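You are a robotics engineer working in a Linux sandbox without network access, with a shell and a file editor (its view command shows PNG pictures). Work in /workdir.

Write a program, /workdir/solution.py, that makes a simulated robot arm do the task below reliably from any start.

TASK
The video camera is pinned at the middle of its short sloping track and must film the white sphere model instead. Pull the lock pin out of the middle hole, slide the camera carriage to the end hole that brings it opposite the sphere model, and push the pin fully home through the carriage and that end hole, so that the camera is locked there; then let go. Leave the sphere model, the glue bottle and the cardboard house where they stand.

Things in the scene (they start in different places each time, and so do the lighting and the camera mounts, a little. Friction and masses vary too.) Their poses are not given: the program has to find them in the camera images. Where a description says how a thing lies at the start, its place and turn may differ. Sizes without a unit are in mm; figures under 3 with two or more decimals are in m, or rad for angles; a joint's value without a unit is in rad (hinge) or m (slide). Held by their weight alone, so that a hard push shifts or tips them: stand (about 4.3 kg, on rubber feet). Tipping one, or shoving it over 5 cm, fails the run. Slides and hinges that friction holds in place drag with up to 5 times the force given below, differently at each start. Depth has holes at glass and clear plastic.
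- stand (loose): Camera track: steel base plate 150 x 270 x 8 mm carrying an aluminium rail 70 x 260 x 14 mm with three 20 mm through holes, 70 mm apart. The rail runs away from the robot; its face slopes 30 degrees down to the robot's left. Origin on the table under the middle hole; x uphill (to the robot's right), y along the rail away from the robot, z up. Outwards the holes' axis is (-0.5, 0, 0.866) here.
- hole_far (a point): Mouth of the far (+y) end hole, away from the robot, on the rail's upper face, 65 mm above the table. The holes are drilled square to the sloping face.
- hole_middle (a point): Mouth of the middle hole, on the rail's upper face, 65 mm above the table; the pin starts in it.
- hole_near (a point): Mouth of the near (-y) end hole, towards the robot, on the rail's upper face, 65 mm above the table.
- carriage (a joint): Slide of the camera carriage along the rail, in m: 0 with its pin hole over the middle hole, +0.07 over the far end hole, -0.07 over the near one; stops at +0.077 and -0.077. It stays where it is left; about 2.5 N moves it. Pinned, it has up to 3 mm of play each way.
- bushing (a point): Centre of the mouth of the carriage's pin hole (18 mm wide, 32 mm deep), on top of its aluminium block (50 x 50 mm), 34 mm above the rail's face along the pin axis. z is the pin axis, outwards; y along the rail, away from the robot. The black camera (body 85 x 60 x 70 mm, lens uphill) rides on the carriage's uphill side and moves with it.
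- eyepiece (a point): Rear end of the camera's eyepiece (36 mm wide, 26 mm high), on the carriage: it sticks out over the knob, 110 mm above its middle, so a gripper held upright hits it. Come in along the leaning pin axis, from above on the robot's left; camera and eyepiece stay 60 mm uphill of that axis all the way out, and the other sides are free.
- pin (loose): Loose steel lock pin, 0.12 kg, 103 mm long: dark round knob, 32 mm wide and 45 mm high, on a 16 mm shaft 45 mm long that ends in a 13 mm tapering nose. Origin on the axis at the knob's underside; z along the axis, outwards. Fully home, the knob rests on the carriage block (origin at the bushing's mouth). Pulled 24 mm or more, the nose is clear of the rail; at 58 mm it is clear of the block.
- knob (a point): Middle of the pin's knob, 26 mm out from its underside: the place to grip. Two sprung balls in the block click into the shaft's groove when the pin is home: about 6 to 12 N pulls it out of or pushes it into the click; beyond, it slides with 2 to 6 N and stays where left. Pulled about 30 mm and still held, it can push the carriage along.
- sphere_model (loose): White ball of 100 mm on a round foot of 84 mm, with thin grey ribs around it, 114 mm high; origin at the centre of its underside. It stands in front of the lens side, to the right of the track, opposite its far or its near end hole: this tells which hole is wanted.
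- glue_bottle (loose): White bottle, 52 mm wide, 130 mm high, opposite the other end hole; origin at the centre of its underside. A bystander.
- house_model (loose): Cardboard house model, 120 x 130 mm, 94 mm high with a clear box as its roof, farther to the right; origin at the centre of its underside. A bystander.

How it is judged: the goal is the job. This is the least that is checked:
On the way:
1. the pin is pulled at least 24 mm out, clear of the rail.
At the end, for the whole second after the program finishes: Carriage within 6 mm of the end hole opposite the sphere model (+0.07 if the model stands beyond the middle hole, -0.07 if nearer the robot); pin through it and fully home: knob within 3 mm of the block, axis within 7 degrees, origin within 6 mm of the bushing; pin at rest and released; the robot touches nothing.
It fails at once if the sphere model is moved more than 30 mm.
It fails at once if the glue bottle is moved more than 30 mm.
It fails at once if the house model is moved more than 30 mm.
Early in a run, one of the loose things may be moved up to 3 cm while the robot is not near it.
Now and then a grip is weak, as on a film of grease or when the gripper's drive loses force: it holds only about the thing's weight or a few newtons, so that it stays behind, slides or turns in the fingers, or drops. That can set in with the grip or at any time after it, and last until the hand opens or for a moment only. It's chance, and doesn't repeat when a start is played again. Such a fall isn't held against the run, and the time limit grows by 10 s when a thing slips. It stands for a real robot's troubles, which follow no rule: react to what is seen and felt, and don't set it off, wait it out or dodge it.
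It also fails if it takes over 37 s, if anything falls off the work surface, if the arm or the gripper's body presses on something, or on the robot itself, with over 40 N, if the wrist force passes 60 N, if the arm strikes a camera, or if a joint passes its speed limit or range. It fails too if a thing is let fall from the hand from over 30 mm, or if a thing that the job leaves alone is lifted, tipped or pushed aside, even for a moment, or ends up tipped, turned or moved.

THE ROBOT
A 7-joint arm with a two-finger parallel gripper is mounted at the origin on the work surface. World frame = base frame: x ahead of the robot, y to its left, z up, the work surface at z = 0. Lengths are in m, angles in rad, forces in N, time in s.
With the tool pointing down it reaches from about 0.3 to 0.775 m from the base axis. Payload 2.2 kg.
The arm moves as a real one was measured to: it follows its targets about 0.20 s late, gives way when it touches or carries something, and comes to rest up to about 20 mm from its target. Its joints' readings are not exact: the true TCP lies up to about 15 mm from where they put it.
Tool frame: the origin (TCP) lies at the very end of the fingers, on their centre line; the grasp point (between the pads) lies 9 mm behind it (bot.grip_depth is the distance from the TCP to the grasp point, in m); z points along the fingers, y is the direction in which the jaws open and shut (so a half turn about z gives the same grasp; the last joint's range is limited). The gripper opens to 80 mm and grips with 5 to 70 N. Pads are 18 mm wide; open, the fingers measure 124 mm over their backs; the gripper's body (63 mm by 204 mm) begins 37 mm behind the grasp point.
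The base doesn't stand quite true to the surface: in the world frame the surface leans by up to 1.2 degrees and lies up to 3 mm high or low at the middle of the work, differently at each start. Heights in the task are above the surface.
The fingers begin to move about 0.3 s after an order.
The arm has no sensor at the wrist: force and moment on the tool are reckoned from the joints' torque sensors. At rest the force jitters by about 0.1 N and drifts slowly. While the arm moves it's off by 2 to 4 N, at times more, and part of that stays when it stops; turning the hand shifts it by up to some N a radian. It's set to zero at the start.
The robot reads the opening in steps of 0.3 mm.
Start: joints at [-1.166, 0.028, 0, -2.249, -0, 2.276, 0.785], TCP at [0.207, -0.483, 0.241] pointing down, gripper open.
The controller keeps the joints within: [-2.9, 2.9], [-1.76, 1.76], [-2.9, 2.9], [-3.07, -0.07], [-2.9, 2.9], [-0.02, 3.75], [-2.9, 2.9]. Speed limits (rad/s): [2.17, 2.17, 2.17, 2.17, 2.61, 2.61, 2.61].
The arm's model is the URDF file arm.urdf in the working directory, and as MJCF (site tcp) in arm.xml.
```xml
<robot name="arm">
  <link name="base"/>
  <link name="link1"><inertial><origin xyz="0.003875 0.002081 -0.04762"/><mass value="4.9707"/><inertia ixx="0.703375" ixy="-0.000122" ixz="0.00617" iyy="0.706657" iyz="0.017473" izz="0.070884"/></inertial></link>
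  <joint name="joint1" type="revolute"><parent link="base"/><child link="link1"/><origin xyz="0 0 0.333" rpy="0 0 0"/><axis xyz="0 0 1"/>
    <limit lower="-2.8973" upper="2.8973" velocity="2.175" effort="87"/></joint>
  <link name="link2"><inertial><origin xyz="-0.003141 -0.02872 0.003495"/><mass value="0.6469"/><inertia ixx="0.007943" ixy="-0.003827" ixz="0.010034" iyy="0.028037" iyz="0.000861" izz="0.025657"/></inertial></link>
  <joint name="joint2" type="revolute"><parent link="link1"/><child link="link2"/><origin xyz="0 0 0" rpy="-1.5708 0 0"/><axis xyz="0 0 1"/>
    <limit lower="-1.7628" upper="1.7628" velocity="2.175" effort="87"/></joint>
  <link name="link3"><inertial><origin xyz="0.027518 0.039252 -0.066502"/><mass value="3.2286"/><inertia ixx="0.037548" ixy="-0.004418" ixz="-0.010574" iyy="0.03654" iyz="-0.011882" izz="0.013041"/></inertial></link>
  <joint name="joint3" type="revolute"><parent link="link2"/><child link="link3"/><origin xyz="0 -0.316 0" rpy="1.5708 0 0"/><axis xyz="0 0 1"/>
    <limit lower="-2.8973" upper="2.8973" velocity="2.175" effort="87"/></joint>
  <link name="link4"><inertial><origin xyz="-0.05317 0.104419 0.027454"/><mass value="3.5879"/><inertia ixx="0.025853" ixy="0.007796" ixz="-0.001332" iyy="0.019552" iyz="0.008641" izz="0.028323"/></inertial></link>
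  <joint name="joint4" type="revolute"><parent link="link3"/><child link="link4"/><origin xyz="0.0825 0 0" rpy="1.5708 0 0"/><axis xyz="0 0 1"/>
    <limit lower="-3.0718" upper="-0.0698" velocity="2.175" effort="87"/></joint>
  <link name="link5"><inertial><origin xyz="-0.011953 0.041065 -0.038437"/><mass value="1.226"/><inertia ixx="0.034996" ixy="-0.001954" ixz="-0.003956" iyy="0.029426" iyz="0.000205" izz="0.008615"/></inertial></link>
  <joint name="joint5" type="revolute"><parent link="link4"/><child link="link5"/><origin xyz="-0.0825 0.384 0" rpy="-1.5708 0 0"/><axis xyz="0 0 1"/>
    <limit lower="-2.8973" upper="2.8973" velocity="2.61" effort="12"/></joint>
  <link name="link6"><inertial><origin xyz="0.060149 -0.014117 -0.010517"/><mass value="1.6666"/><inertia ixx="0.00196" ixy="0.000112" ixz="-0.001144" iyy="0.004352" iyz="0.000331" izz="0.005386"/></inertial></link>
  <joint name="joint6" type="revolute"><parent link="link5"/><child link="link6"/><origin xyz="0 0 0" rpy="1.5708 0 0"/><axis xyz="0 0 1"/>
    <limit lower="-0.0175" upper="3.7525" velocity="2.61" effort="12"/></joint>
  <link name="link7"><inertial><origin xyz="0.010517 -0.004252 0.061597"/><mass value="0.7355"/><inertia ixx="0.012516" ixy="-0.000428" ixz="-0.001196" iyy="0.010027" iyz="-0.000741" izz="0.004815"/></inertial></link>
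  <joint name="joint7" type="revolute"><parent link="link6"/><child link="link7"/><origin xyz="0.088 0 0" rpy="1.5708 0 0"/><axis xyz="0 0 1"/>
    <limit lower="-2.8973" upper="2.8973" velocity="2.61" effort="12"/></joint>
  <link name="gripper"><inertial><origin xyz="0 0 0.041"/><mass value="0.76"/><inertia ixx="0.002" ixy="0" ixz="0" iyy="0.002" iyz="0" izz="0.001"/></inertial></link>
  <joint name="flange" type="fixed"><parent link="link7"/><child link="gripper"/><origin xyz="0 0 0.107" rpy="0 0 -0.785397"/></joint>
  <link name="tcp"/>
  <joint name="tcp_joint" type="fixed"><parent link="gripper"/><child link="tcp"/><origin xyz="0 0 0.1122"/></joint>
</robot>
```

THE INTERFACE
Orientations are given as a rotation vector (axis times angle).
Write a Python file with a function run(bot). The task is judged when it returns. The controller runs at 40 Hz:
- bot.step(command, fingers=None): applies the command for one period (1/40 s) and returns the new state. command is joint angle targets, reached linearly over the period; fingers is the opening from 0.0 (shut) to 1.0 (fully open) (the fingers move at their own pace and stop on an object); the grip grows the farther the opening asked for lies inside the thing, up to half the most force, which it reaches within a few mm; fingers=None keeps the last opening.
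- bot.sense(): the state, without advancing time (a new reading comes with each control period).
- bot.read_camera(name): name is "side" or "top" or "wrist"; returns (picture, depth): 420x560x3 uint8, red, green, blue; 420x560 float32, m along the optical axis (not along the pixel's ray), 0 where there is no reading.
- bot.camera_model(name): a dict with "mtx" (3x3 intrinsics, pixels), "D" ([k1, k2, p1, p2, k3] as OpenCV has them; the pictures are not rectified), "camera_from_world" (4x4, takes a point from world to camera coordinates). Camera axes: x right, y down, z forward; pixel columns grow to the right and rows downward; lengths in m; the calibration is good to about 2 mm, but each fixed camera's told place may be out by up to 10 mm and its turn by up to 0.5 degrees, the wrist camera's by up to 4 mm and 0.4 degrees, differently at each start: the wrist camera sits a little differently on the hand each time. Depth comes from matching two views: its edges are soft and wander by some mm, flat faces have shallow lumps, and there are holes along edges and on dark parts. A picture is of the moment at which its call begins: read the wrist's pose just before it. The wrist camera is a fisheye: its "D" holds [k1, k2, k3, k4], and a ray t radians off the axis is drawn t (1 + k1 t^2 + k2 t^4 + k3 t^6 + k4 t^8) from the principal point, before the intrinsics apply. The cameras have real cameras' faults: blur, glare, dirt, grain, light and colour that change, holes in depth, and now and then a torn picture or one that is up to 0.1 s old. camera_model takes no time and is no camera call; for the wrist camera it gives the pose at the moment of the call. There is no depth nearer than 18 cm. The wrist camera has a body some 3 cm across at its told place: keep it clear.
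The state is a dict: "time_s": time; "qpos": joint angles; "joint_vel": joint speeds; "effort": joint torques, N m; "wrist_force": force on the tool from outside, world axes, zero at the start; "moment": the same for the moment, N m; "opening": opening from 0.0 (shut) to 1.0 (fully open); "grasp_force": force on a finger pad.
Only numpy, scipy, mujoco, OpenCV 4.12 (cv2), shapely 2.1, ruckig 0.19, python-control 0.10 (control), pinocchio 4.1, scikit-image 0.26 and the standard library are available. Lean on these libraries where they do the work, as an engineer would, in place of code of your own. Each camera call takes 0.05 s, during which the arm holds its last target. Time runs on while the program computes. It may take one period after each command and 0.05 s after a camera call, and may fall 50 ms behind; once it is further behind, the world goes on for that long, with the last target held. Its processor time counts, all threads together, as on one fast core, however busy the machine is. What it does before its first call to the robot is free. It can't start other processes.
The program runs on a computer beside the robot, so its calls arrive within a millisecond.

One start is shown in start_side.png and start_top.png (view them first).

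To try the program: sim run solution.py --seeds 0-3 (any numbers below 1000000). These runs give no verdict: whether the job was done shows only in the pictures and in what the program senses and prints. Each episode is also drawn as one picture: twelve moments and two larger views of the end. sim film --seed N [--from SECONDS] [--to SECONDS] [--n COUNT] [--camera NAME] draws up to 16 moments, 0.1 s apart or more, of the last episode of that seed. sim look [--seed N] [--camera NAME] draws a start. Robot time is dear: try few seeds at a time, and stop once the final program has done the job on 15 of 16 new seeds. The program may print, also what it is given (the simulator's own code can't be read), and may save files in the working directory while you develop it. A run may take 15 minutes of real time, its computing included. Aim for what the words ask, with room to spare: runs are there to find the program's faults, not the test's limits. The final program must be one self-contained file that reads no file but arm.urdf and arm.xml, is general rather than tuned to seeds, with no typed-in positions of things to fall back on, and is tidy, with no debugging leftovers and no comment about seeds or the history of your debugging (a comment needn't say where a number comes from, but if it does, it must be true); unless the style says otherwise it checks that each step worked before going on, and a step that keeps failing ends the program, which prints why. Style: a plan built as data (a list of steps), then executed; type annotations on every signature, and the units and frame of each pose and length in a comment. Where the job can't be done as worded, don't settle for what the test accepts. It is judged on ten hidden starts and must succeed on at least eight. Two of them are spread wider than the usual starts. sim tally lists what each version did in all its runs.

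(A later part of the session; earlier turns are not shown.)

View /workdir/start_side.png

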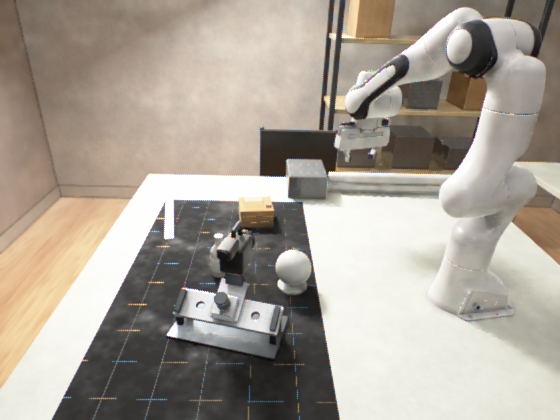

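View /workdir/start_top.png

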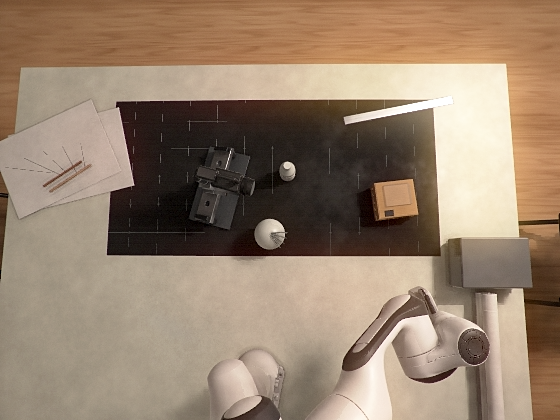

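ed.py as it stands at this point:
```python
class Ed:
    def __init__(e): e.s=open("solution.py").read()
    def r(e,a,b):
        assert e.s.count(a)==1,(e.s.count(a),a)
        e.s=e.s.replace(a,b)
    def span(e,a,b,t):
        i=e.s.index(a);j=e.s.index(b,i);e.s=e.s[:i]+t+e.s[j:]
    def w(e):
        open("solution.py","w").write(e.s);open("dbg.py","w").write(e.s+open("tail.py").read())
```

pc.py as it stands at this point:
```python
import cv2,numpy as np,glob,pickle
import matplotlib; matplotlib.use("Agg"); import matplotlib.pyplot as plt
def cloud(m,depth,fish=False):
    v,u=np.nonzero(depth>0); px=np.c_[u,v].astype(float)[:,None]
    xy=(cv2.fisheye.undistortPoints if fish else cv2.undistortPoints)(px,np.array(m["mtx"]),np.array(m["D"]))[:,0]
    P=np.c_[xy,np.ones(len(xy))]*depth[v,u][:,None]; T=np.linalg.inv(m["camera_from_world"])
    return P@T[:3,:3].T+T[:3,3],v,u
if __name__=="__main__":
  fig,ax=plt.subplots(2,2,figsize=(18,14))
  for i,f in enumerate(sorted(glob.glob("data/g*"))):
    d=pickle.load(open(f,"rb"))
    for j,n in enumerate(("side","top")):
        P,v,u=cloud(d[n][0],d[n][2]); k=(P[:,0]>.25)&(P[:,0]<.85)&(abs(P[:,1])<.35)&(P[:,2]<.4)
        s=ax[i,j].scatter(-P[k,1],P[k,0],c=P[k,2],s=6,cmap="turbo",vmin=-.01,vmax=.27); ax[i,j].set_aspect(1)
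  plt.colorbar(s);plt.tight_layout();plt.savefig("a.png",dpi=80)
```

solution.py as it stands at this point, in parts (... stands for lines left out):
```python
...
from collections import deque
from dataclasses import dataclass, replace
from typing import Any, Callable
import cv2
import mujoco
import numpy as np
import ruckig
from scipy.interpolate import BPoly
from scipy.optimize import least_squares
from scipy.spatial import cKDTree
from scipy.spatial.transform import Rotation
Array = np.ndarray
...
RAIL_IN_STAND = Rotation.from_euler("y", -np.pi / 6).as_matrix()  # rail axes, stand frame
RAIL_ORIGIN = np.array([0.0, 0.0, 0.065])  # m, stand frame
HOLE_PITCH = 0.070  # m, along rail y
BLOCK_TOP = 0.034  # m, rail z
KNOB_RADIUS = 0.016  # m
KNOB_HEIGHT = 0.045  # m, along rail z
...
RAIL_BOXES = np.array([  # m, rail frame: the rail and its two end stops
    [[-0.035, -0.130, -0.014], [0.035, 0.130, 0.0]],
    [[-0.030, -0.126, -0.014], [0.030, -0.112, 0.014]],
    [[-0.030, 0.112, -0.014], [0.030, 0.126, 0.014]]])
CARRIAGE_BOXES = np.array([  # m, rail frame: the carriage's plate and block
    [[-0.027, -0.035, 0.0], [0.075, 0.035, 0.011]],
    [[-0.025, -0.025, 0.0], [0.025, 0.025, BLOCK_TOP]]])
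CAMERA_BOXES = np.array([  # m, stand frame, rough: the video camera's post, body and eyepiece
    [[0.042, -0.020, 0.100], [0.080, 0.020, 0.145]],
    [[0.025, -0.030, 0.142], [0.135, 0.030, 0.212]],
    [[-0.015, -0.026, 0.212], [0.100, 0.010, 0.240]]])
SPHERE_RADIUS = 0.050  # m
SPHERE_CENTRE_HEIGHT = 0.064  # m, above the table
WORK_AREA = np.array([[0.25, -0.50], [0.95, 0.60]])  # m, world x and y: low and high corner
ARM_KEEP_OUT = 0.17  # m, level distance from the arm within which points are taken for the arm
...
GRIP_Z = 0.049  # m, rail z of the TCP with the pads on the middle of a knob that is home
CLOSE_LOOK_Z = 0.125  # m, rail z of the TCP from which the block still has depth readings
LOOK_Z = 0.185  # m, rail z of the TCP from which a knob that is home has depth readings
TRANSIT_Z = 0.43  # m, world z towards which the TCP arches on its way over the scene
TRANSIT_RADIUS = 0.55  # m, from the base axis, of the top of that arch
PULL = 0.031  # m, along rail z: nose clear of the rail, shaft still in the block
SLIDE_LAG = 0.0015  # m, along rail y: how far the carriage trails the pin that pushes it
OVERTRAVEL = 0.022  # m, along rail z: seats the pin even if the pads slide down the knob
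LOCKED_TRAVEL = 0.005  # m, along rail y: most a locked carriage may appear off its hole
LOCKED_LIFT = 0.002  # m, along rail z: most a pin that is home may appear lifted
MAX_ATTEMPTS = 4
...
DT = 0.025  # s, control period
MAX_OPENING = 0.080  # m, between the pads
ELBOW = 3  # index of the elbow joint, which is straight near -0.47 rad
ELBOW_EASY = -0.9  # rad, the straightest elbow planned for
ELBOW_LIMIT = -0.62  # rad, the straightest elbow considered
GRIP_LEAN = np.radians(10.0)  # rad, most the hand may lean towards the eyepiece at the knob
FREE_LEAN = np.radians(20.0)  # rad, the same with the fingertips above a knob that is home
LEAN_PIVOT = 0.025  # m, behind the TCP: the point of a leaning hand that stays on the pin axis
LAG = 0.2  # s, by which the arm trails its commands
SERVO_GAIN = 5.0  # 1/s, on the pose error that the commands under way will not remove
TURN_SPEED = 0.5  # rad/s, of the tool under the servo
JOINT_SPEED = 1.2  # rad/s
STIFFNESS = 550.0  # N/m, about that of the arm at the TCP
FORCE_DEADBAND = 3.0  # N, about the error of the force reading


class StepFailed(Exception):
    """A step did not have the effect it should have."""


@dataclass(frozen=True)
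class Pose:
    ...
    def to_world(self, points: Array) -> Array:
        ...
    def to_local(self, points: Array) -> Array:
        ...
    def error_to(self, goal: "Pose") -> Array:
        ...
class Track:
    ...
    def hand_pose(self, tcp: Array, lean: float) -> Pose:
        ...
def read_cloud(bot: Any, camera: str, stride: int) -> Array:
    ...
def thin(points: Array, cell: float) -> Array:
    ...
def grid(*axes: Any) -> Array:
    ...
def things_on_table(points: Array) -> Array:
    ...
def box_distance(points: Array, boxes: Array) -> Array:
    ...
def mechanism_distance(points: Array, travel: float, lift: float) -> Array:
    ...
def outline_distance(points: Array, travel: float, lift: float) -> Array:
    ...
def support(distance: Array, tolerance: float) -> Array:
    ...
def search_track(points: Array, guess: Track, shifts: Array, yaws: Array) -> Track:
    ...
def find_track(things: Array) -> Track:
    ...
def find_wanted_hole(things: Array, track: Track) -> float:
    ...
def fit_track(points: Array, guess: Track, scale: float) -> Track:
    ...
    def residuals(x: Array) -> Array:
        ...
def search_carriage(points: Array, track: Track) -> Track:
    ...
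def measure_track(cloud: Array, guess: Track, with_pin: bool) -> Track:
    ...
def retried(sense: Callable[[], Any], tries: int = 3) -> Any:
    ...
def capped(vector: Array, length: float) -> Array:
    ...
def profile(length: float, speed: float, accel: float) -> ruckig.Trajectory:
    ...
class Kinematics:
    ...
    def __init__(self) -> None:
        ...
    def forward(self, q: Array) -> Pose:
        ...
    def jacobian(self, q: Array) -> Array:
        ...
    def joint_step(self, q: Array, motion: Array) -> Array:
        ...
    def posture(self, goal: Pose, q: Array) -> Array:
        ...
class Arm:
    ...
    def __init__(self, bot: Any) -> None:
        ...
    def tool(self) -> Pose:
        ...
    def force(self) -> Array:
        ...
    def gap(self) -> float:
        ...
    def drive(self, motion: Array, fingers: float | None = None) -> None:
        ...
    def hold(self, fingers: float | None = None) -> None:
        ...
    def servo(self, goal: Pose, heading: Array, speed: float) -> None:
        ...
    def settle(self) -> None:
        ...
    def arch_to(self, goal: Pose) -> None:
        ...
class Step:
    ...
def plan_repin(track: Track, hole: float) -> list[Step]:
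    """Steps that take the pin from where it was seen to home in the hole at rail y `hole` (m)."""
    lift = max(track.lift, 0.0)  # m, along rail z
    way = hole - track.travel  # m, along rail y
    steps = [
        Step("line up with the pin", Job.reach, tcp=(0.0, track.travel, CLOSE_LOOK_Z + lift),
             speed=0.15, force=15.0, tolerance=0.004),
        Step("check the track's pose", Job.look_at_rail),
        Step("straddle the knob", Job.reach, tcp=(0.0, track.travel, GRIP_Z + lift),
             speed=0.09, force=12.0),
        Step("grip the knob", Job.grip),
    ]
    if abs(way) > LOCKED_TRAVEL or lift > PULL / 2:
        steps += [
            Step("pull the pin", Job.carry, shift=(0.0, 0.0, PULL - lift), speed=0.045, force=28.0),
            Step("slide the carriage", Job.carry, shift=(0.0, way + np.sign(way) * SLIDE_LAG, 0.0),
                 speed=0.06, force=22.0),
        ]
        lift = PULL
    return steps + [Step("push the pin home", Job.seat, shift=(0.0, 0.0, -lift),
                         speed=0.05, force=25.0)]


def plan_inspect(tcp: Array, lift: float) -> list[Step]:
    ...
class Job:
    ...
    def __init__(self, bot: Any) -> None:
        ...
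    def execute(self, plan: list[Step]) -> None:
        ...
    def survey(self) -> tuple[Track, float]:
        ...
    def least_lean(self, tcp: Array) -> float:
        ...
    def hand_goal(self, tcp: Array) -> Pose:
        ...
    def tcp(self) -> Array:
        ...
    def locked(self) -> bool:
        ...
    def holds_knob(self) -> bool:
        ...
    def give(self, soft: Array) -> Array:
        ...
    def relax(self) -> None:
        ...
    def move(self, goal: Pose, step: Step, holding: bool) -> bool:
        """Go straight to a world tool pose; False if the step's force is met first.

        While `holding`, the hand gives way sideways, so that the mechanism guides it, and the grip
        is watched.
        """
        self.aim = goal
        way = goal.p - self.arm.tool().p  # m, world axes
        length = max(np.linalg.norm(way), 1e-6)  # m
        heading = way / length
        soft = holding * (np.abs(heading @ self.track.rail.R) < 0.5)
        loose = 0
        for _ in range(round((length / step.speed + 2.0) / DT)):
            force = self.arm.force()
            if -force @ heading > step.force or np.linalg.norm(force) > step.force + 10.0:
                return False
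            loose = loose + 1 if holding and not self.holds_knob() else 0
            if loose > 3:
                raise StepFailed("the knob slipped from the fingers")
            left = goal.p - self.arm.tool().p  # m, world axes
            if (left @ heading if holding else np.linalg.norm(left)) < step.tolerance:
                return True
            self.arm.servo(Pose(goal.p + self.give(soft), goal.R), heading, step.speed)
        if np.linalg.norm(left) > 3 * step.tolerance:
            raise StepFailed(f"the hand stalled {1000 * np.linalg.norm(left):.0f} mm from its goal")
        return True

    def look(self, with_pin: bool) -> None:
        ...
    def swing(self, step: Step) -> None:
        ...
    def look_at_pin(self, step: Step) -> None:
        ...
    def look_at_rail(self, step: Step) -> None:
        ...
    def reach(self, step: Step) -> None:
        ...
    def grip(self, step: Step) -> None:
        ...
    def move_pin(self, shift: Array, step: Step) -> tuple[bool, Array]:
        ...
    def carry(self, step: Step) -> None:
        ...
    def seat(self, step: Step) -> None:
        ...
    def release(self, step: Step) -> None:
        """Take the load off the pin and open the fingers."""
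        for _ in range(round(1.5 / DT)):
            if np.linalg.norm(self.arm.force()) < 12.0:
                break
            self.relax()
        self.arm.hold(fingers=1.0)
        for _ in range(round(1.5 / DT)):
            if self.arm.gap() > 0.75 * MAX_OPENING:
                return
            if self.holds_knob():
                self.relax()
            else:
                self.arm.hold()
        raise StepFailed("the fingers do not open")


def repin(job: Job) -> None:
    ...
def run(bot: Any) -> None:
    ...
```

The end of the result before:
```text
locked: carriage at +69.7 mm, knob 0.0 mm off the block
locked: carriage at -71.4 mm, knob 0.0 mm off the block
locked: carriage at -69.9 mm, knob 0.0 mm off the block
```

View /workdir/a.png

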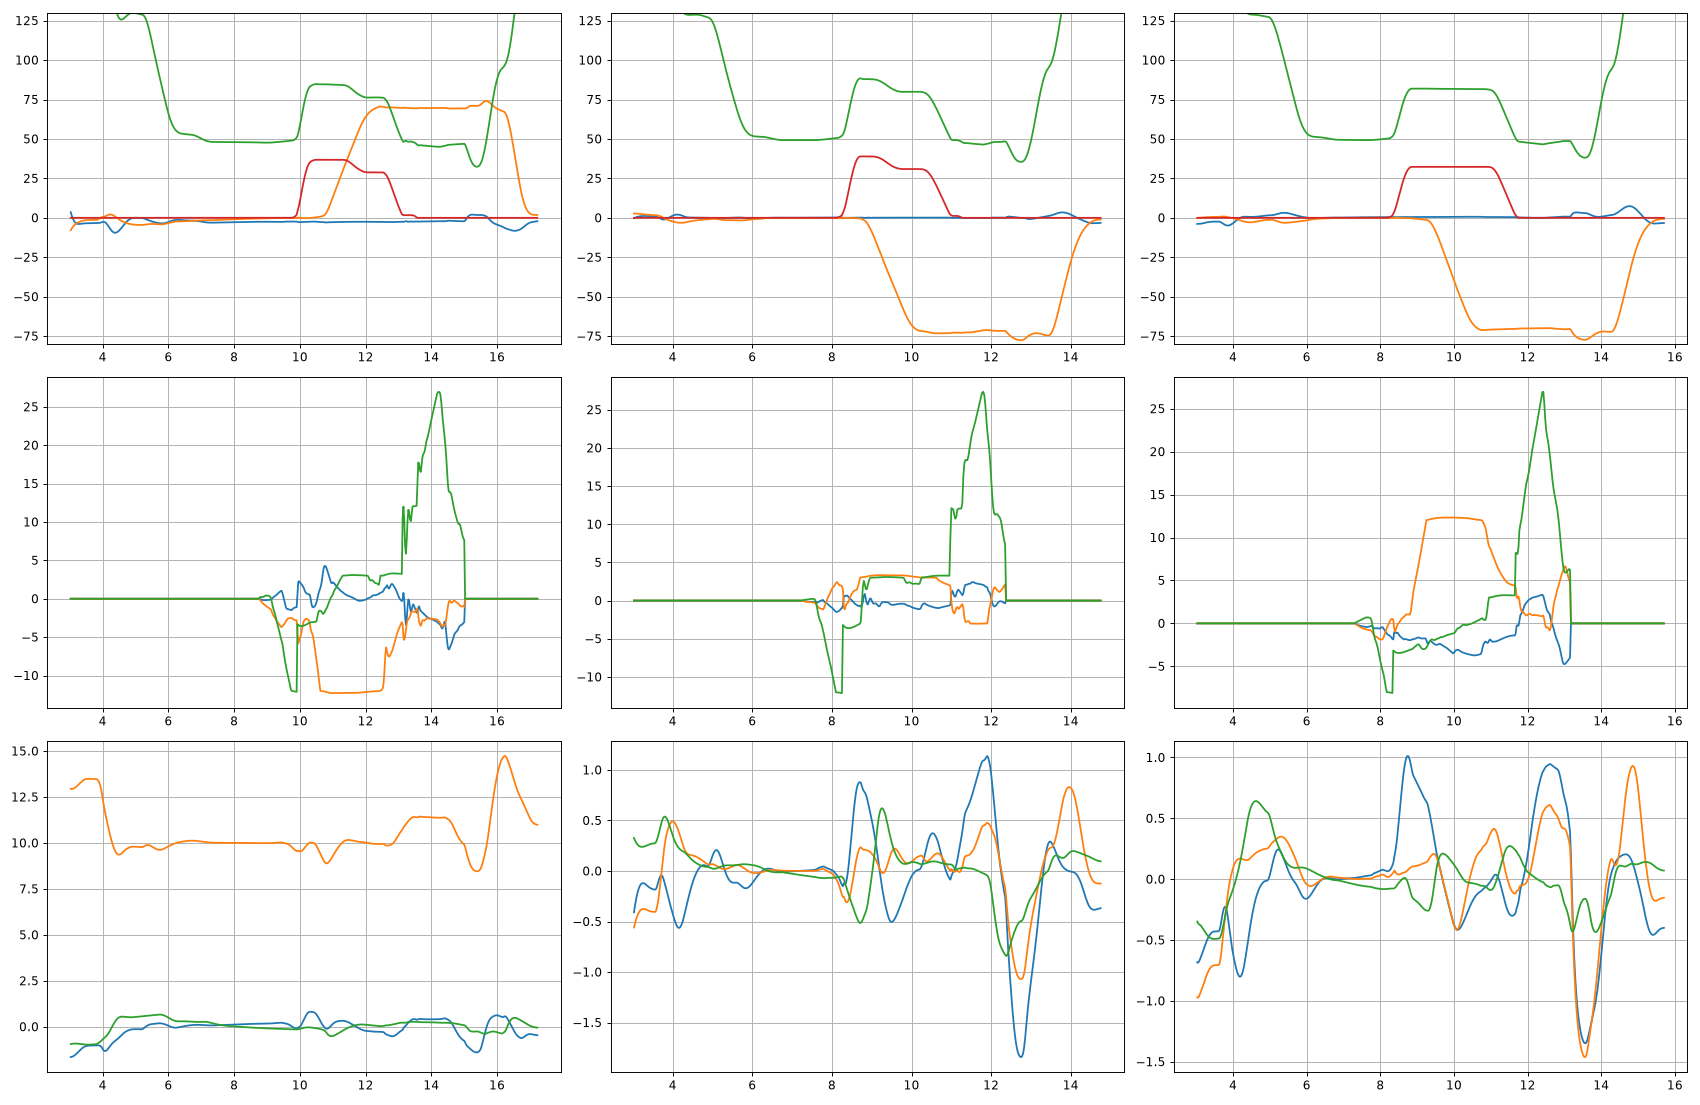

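```bash
cd /workdir; mkdir -p old; mv data/r* old; python3 - <<'E'
from ed import Ed
e=Ed()
e.r("FORCE_DEADBAND = 3.0  # N, about the error of the force reading\n","MOVING_FORCE_ERROR = 3.0  # N, of the force reading while the arm moves\nRESTING_FORCE_ERROR = 1.0  # N, of the force reading while it hardly moves\n")
e.span("    def give(","    def move(",'''    def give(self, ignored: float) -> Array:
        """Retreat (m, rail axes) that would ease the force on each axis to `ignored` (N)."""
        force = self.arm.force() @ self.track.rail.R  # N, rail axes
        return (force - np.clip(force, -ignored, ignored)) / STIFFNESS

    def relax(self) -> None:
        """Give way in every direction for one period, without turning the hand."""
        eased = self.track.rail.to_world(self.tcp() + self.give(RESTING_FORCE_ERROR))  # m, world
        self.arm.servo(Pose(eased, self.aim.R), heading=np.zeros(3), speed=0.0)

''')
e.r("            self.arm.servo(Pose(goal.p + self.give(soft), goal.R), heading, step.speed)\n","""            eased = goal.p + self.track.rail.R @ (soft * self.give(MOVING_FORCE_ERROR))  # m, world
            self.arm.servo(Pose(eased, goal.R), heading, step.speed)
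""")
e.r("force()) < 12.0","force()) < 8.0")
e.r("speed=0.045, force=28.0","speed=0.035, force=28.0")
e.w()
E
python3 mock.py;  sim run dbg.py --seeds 2-3
```

```text
locked: carriage at +69.7 mm, knob 0.0 mm off the block
locked: carriage at -71.4 mm, knob 0.0 mm off the block
locked: carriage at -69.8 mm, knob 0.0 mm off the block
seed 2: ran (17.66 s, 0.13 s of it while the program computed)
  peaks (forces smoothed over 0.04 s; joint_speed as a share of its limit): {'wrist_N': 17.36, 'joint_speed': 0.44}
  printed:
    hole 0.07 lean 10.0 [651.4 111.6  65. ] -24.0
     3.81 cross to the track tcp[ -6.3  -3.7 198.5] Fpk[ 3.4 -2.6 -2.9] F[ 0.4 -0.4  0.2] gap79.9 g0 s0.0 h0.0 q4 -0.99
     3.93 measure carriage a tcp[-21.4  -2.9 187.9] Fpk[ 0.4 -0.5  0.3] F[ 0.4 -0.4  0.2] gap79.9 g0 s0.1 h-0.1 q4 -0.99
     4.73 line up with the p tcp[ -6.6  -1.9 126.5] Fpk[-2.2  1.3  2.9] F[-1.6  0.5  0.8] gap79.9 g0 s0.1 h-0.1 q4 -1.29
     5.33 check the track's  tcp[  2.9  -7.2 126.7] Fpk[-2.   0.9  0.7] F[-1.4  0.5  0.7] gap79.9 g0 s-0.2 h-0.1 q4 -1.36
     7.76 straddle the knob  tcp[-3.7 -1.  48.6] Fpk[ 1.3 -1.9  1.2] F[ 0.9 -1.9 -0.8] gap79.9 g0 s-0.2 h-0.1 q4 -1.49
     8.73 grip the knob      tcp[-4.9 -0.1 49. ] Fpk[ 1.5 -4.4  4.5] F[ 1.1 -1.7  0.4] gap31.2 g35 s-0.2 h-0.1 q4 -1.49
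    10.48 pull the pin       tcp[-5.4  1.  78.7] Fpk[  1.5  -2.6 -10.4] F[ 0.5 -1.9 -6.7] gap31.2 g35 s0.9 h-0.1 q4 -1.42
    12.38 slide the carriage tcp[-4.  70.  79.7] Fpk[-1.3 -5.1 -6.6] F[ 0.2 -3.3 -0.2] gap31.2 g35 s69.9 h-0.1 q4 -1.02
    13.43 push the pin home  tcp[-5.1 71.1 47.4] Fpk[ 17.  -13.6  40.8] F[ 17.  -13.6  40.8] gap31.2 g35 s71.0 h-0.1 q4 -1.09
    14.28 let go             tcp[-3.  70.2 45.5] Fpk[ 3.5 -5.7  9.4] F[-0.5  1.  -0. ] gap61.5 g0 s71.0 h-0.1 q4 -1.14
    14.96 back off the knob  tcp[-6.7 70.  89.6] Fpk[-0.5 -0.7 -1.7] F[-0.2 -0.4 -0.5] gap79.9 g0 s71.0 h-0.1 q4 -1.05
    15.88 go to the viewpoin tcp[ -2.9   4.7 181.3] Fpk[1.1 1.4 1.9] F[-0.5 -0.6  1. ] gap79.9 g0 s71.0 h-0.1 q4 -1.10
    16.31 measure carriage a tcp[ -1.6  -0.5 179. ] Fpk[-0.5 -0.7  1.7] F[0.2 0.  1.7] gap79.9 g0 s72.6 h0.1 q4 -1.12
    locked: carriage at +72.6 mm, knob 0.1 mm off the block
    data/r1799216946.366.pkl
seed 3: ran (16.72 s, 0.17 s of it while the program computed)
  peaks (forces smoothed over 0.04 s; joint_speed as a share of its limit): {'wrist_N': 18.18, 'joint_speed': 0.44}
  printed:
    hole -0.07 lean 0.0 [557.2  26.5  65. ] -6.0
     3.33 cross to the track tcp[ -5.6  -2.3 197. ] Fpk[ 2.6 -3.2 -4. ] F[ 1.1 -0.8 -1.7] gap79.9 g0 s0.0 h0.0 q4 -1.83
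     3.45 measure carriage a tcp[ -7.7  -4.9 185.9] Fpk[ 1.1 -1.  -1.9] F[ 1.  -1.  -1.7] gap79.9 g0 s0.3 h0.0 q4 -1.83
     4.72 line up with the p tcp[  0.8  -2.6 127.6] Fpk[-1.4 -1.5  1.8] F[-0.1 -1.4  1.6] gap79.9 g0 s0.3 h0.0 q4 -1.96
     4.95 check the track's  tcp[  1.9  -1.6 125.3] Fpk[-0.4 -1.6  1.9] F[-0.2 -1.6  1.7] gap79.9 g0 s0.8 h0.0 q4 -1.96
     6.65 straddle the knob  tcp[-0.1  0.3 50.4] Fpk[-1.   2.8 -1.6] F[-0.7  1.7  0.5] gap79.9 g0 s0.8 h0.0 q4 -2.02
     7.65 grip the knob      tcp[-0.2 -0.4 49.6] Fpk[  2.8 -12.6  11.7] F[ 1.7 -1.8  2.9] gap31.2 g35 s0.8 h0.0 q4 -2.02
     9.25 pull the pin       tcp[ 0.4 -0.4 79.5] Fpk[  1.6  -2.9 -11.5] F[-0.1 -0.3 -6.4] gap31.2 g35 s0.8 h0.0 q4 -2.01
    11.28 slide the carriage tcp[  0.6 -71.2  82.1] Fpk[ 1.3 13.3 -8.5] F[-0.2 12.6 -0.7] gap31.2 g35 s-70.0 h0.0 q4 -2.24
    12.30 push the pin home  tcp[  0.  -71.7  49.5] Fpk[ 7.8 12.5 36.8] F[ 7.8 -8.8 36.8] gap31.2 g35 s-70.6 h0.0 q4 -2.25
    13.18 let go             tcp[  0.6 -80.2  43.3] Fpk[ 2.7  1.5 13.4] F[-0.2  0.4 -2.1] gap61.5 g0 s-70.6 h0.0 q4 -2.27
    13.85 back off the knob  tcp[  1.5 -73.4  87.1] Fpk[ 1.1 -1.1 -1.8] F[ 1.  -0.5  0. ] gap79.9 g0 s-70.6 h0.0 q4 -2.25
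    14.97 go to the viewpoin tcp[ -2.7  -5.  179.7] Fpk[-1.2 -2.2 -1.3] F[-0.2 -1.8 -0.3] gap79.9 g0 s-70.6 h0.0 q4 -1.89
    15.38 measure carriage a tcp[ -4.8  -0.7 181.9] Fpk[ 0.3 -2.  -0.8] F[ 0.2 -1.4 -0.5] gap79.9 g0 s-68.9 h-0.2 q4 -1.87
    locked: carriage at -68.9 mm, knob -0.2 mm off the block
    data/r1799216945.201.pkl
seed 2 drawn, picture: /workdir/pics/film_10_2.png
seed 3 drawn, picture: /workdir/pics/film_10_3.png
2 run
```

```bash
cd /workdir; cat > v4.py <<'E'
from pc import *
import sys,ex
fs=sys.argv[1:] or sorted(glob.glob("data/r*"))[-2:]
fig,ax=plt.subplots(3,len(fs),figsize=(20,11),squeeze=False);rows=[]
for i,f in enumerate(fs):
    d=pickle.load(open(f,"rb"));g=lambda k:np.array([x[1][k] for x in d["log"]]);t=g("time_s");_,_,p,R,_=d["ev"][3]
    ax[0,i].plot(t,(np.array([ex.fk(q)[0] for q in g("qpos")])-p)@R*1e3);ax[0,i].set_ylim(-85,130);ax[1,i].plot(t,g("wrist_force")@R);ax[2,i].plot(t,np.c_[g("opening")*80,g("grasp_force")])
    for a in ax[:,i]:a.grid();a.set_xlim(4,None)
    rows.append(np.hstack([cv2.resize(e[4][1][170:300,195:365,::-1],None,fx=2.6,fy=2.6,interpolation=2) for e in d["ev"] if e[4]][:4]))
plt.tight_layout();plt.savefig("a.png",dpi=80);cv2.imwrite("b.png",np.vstack(rows))
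E
python3 v4.py
```

View /workdir/pics/film_10_2.png

View /workdir/a.png

View /workdir/b.png

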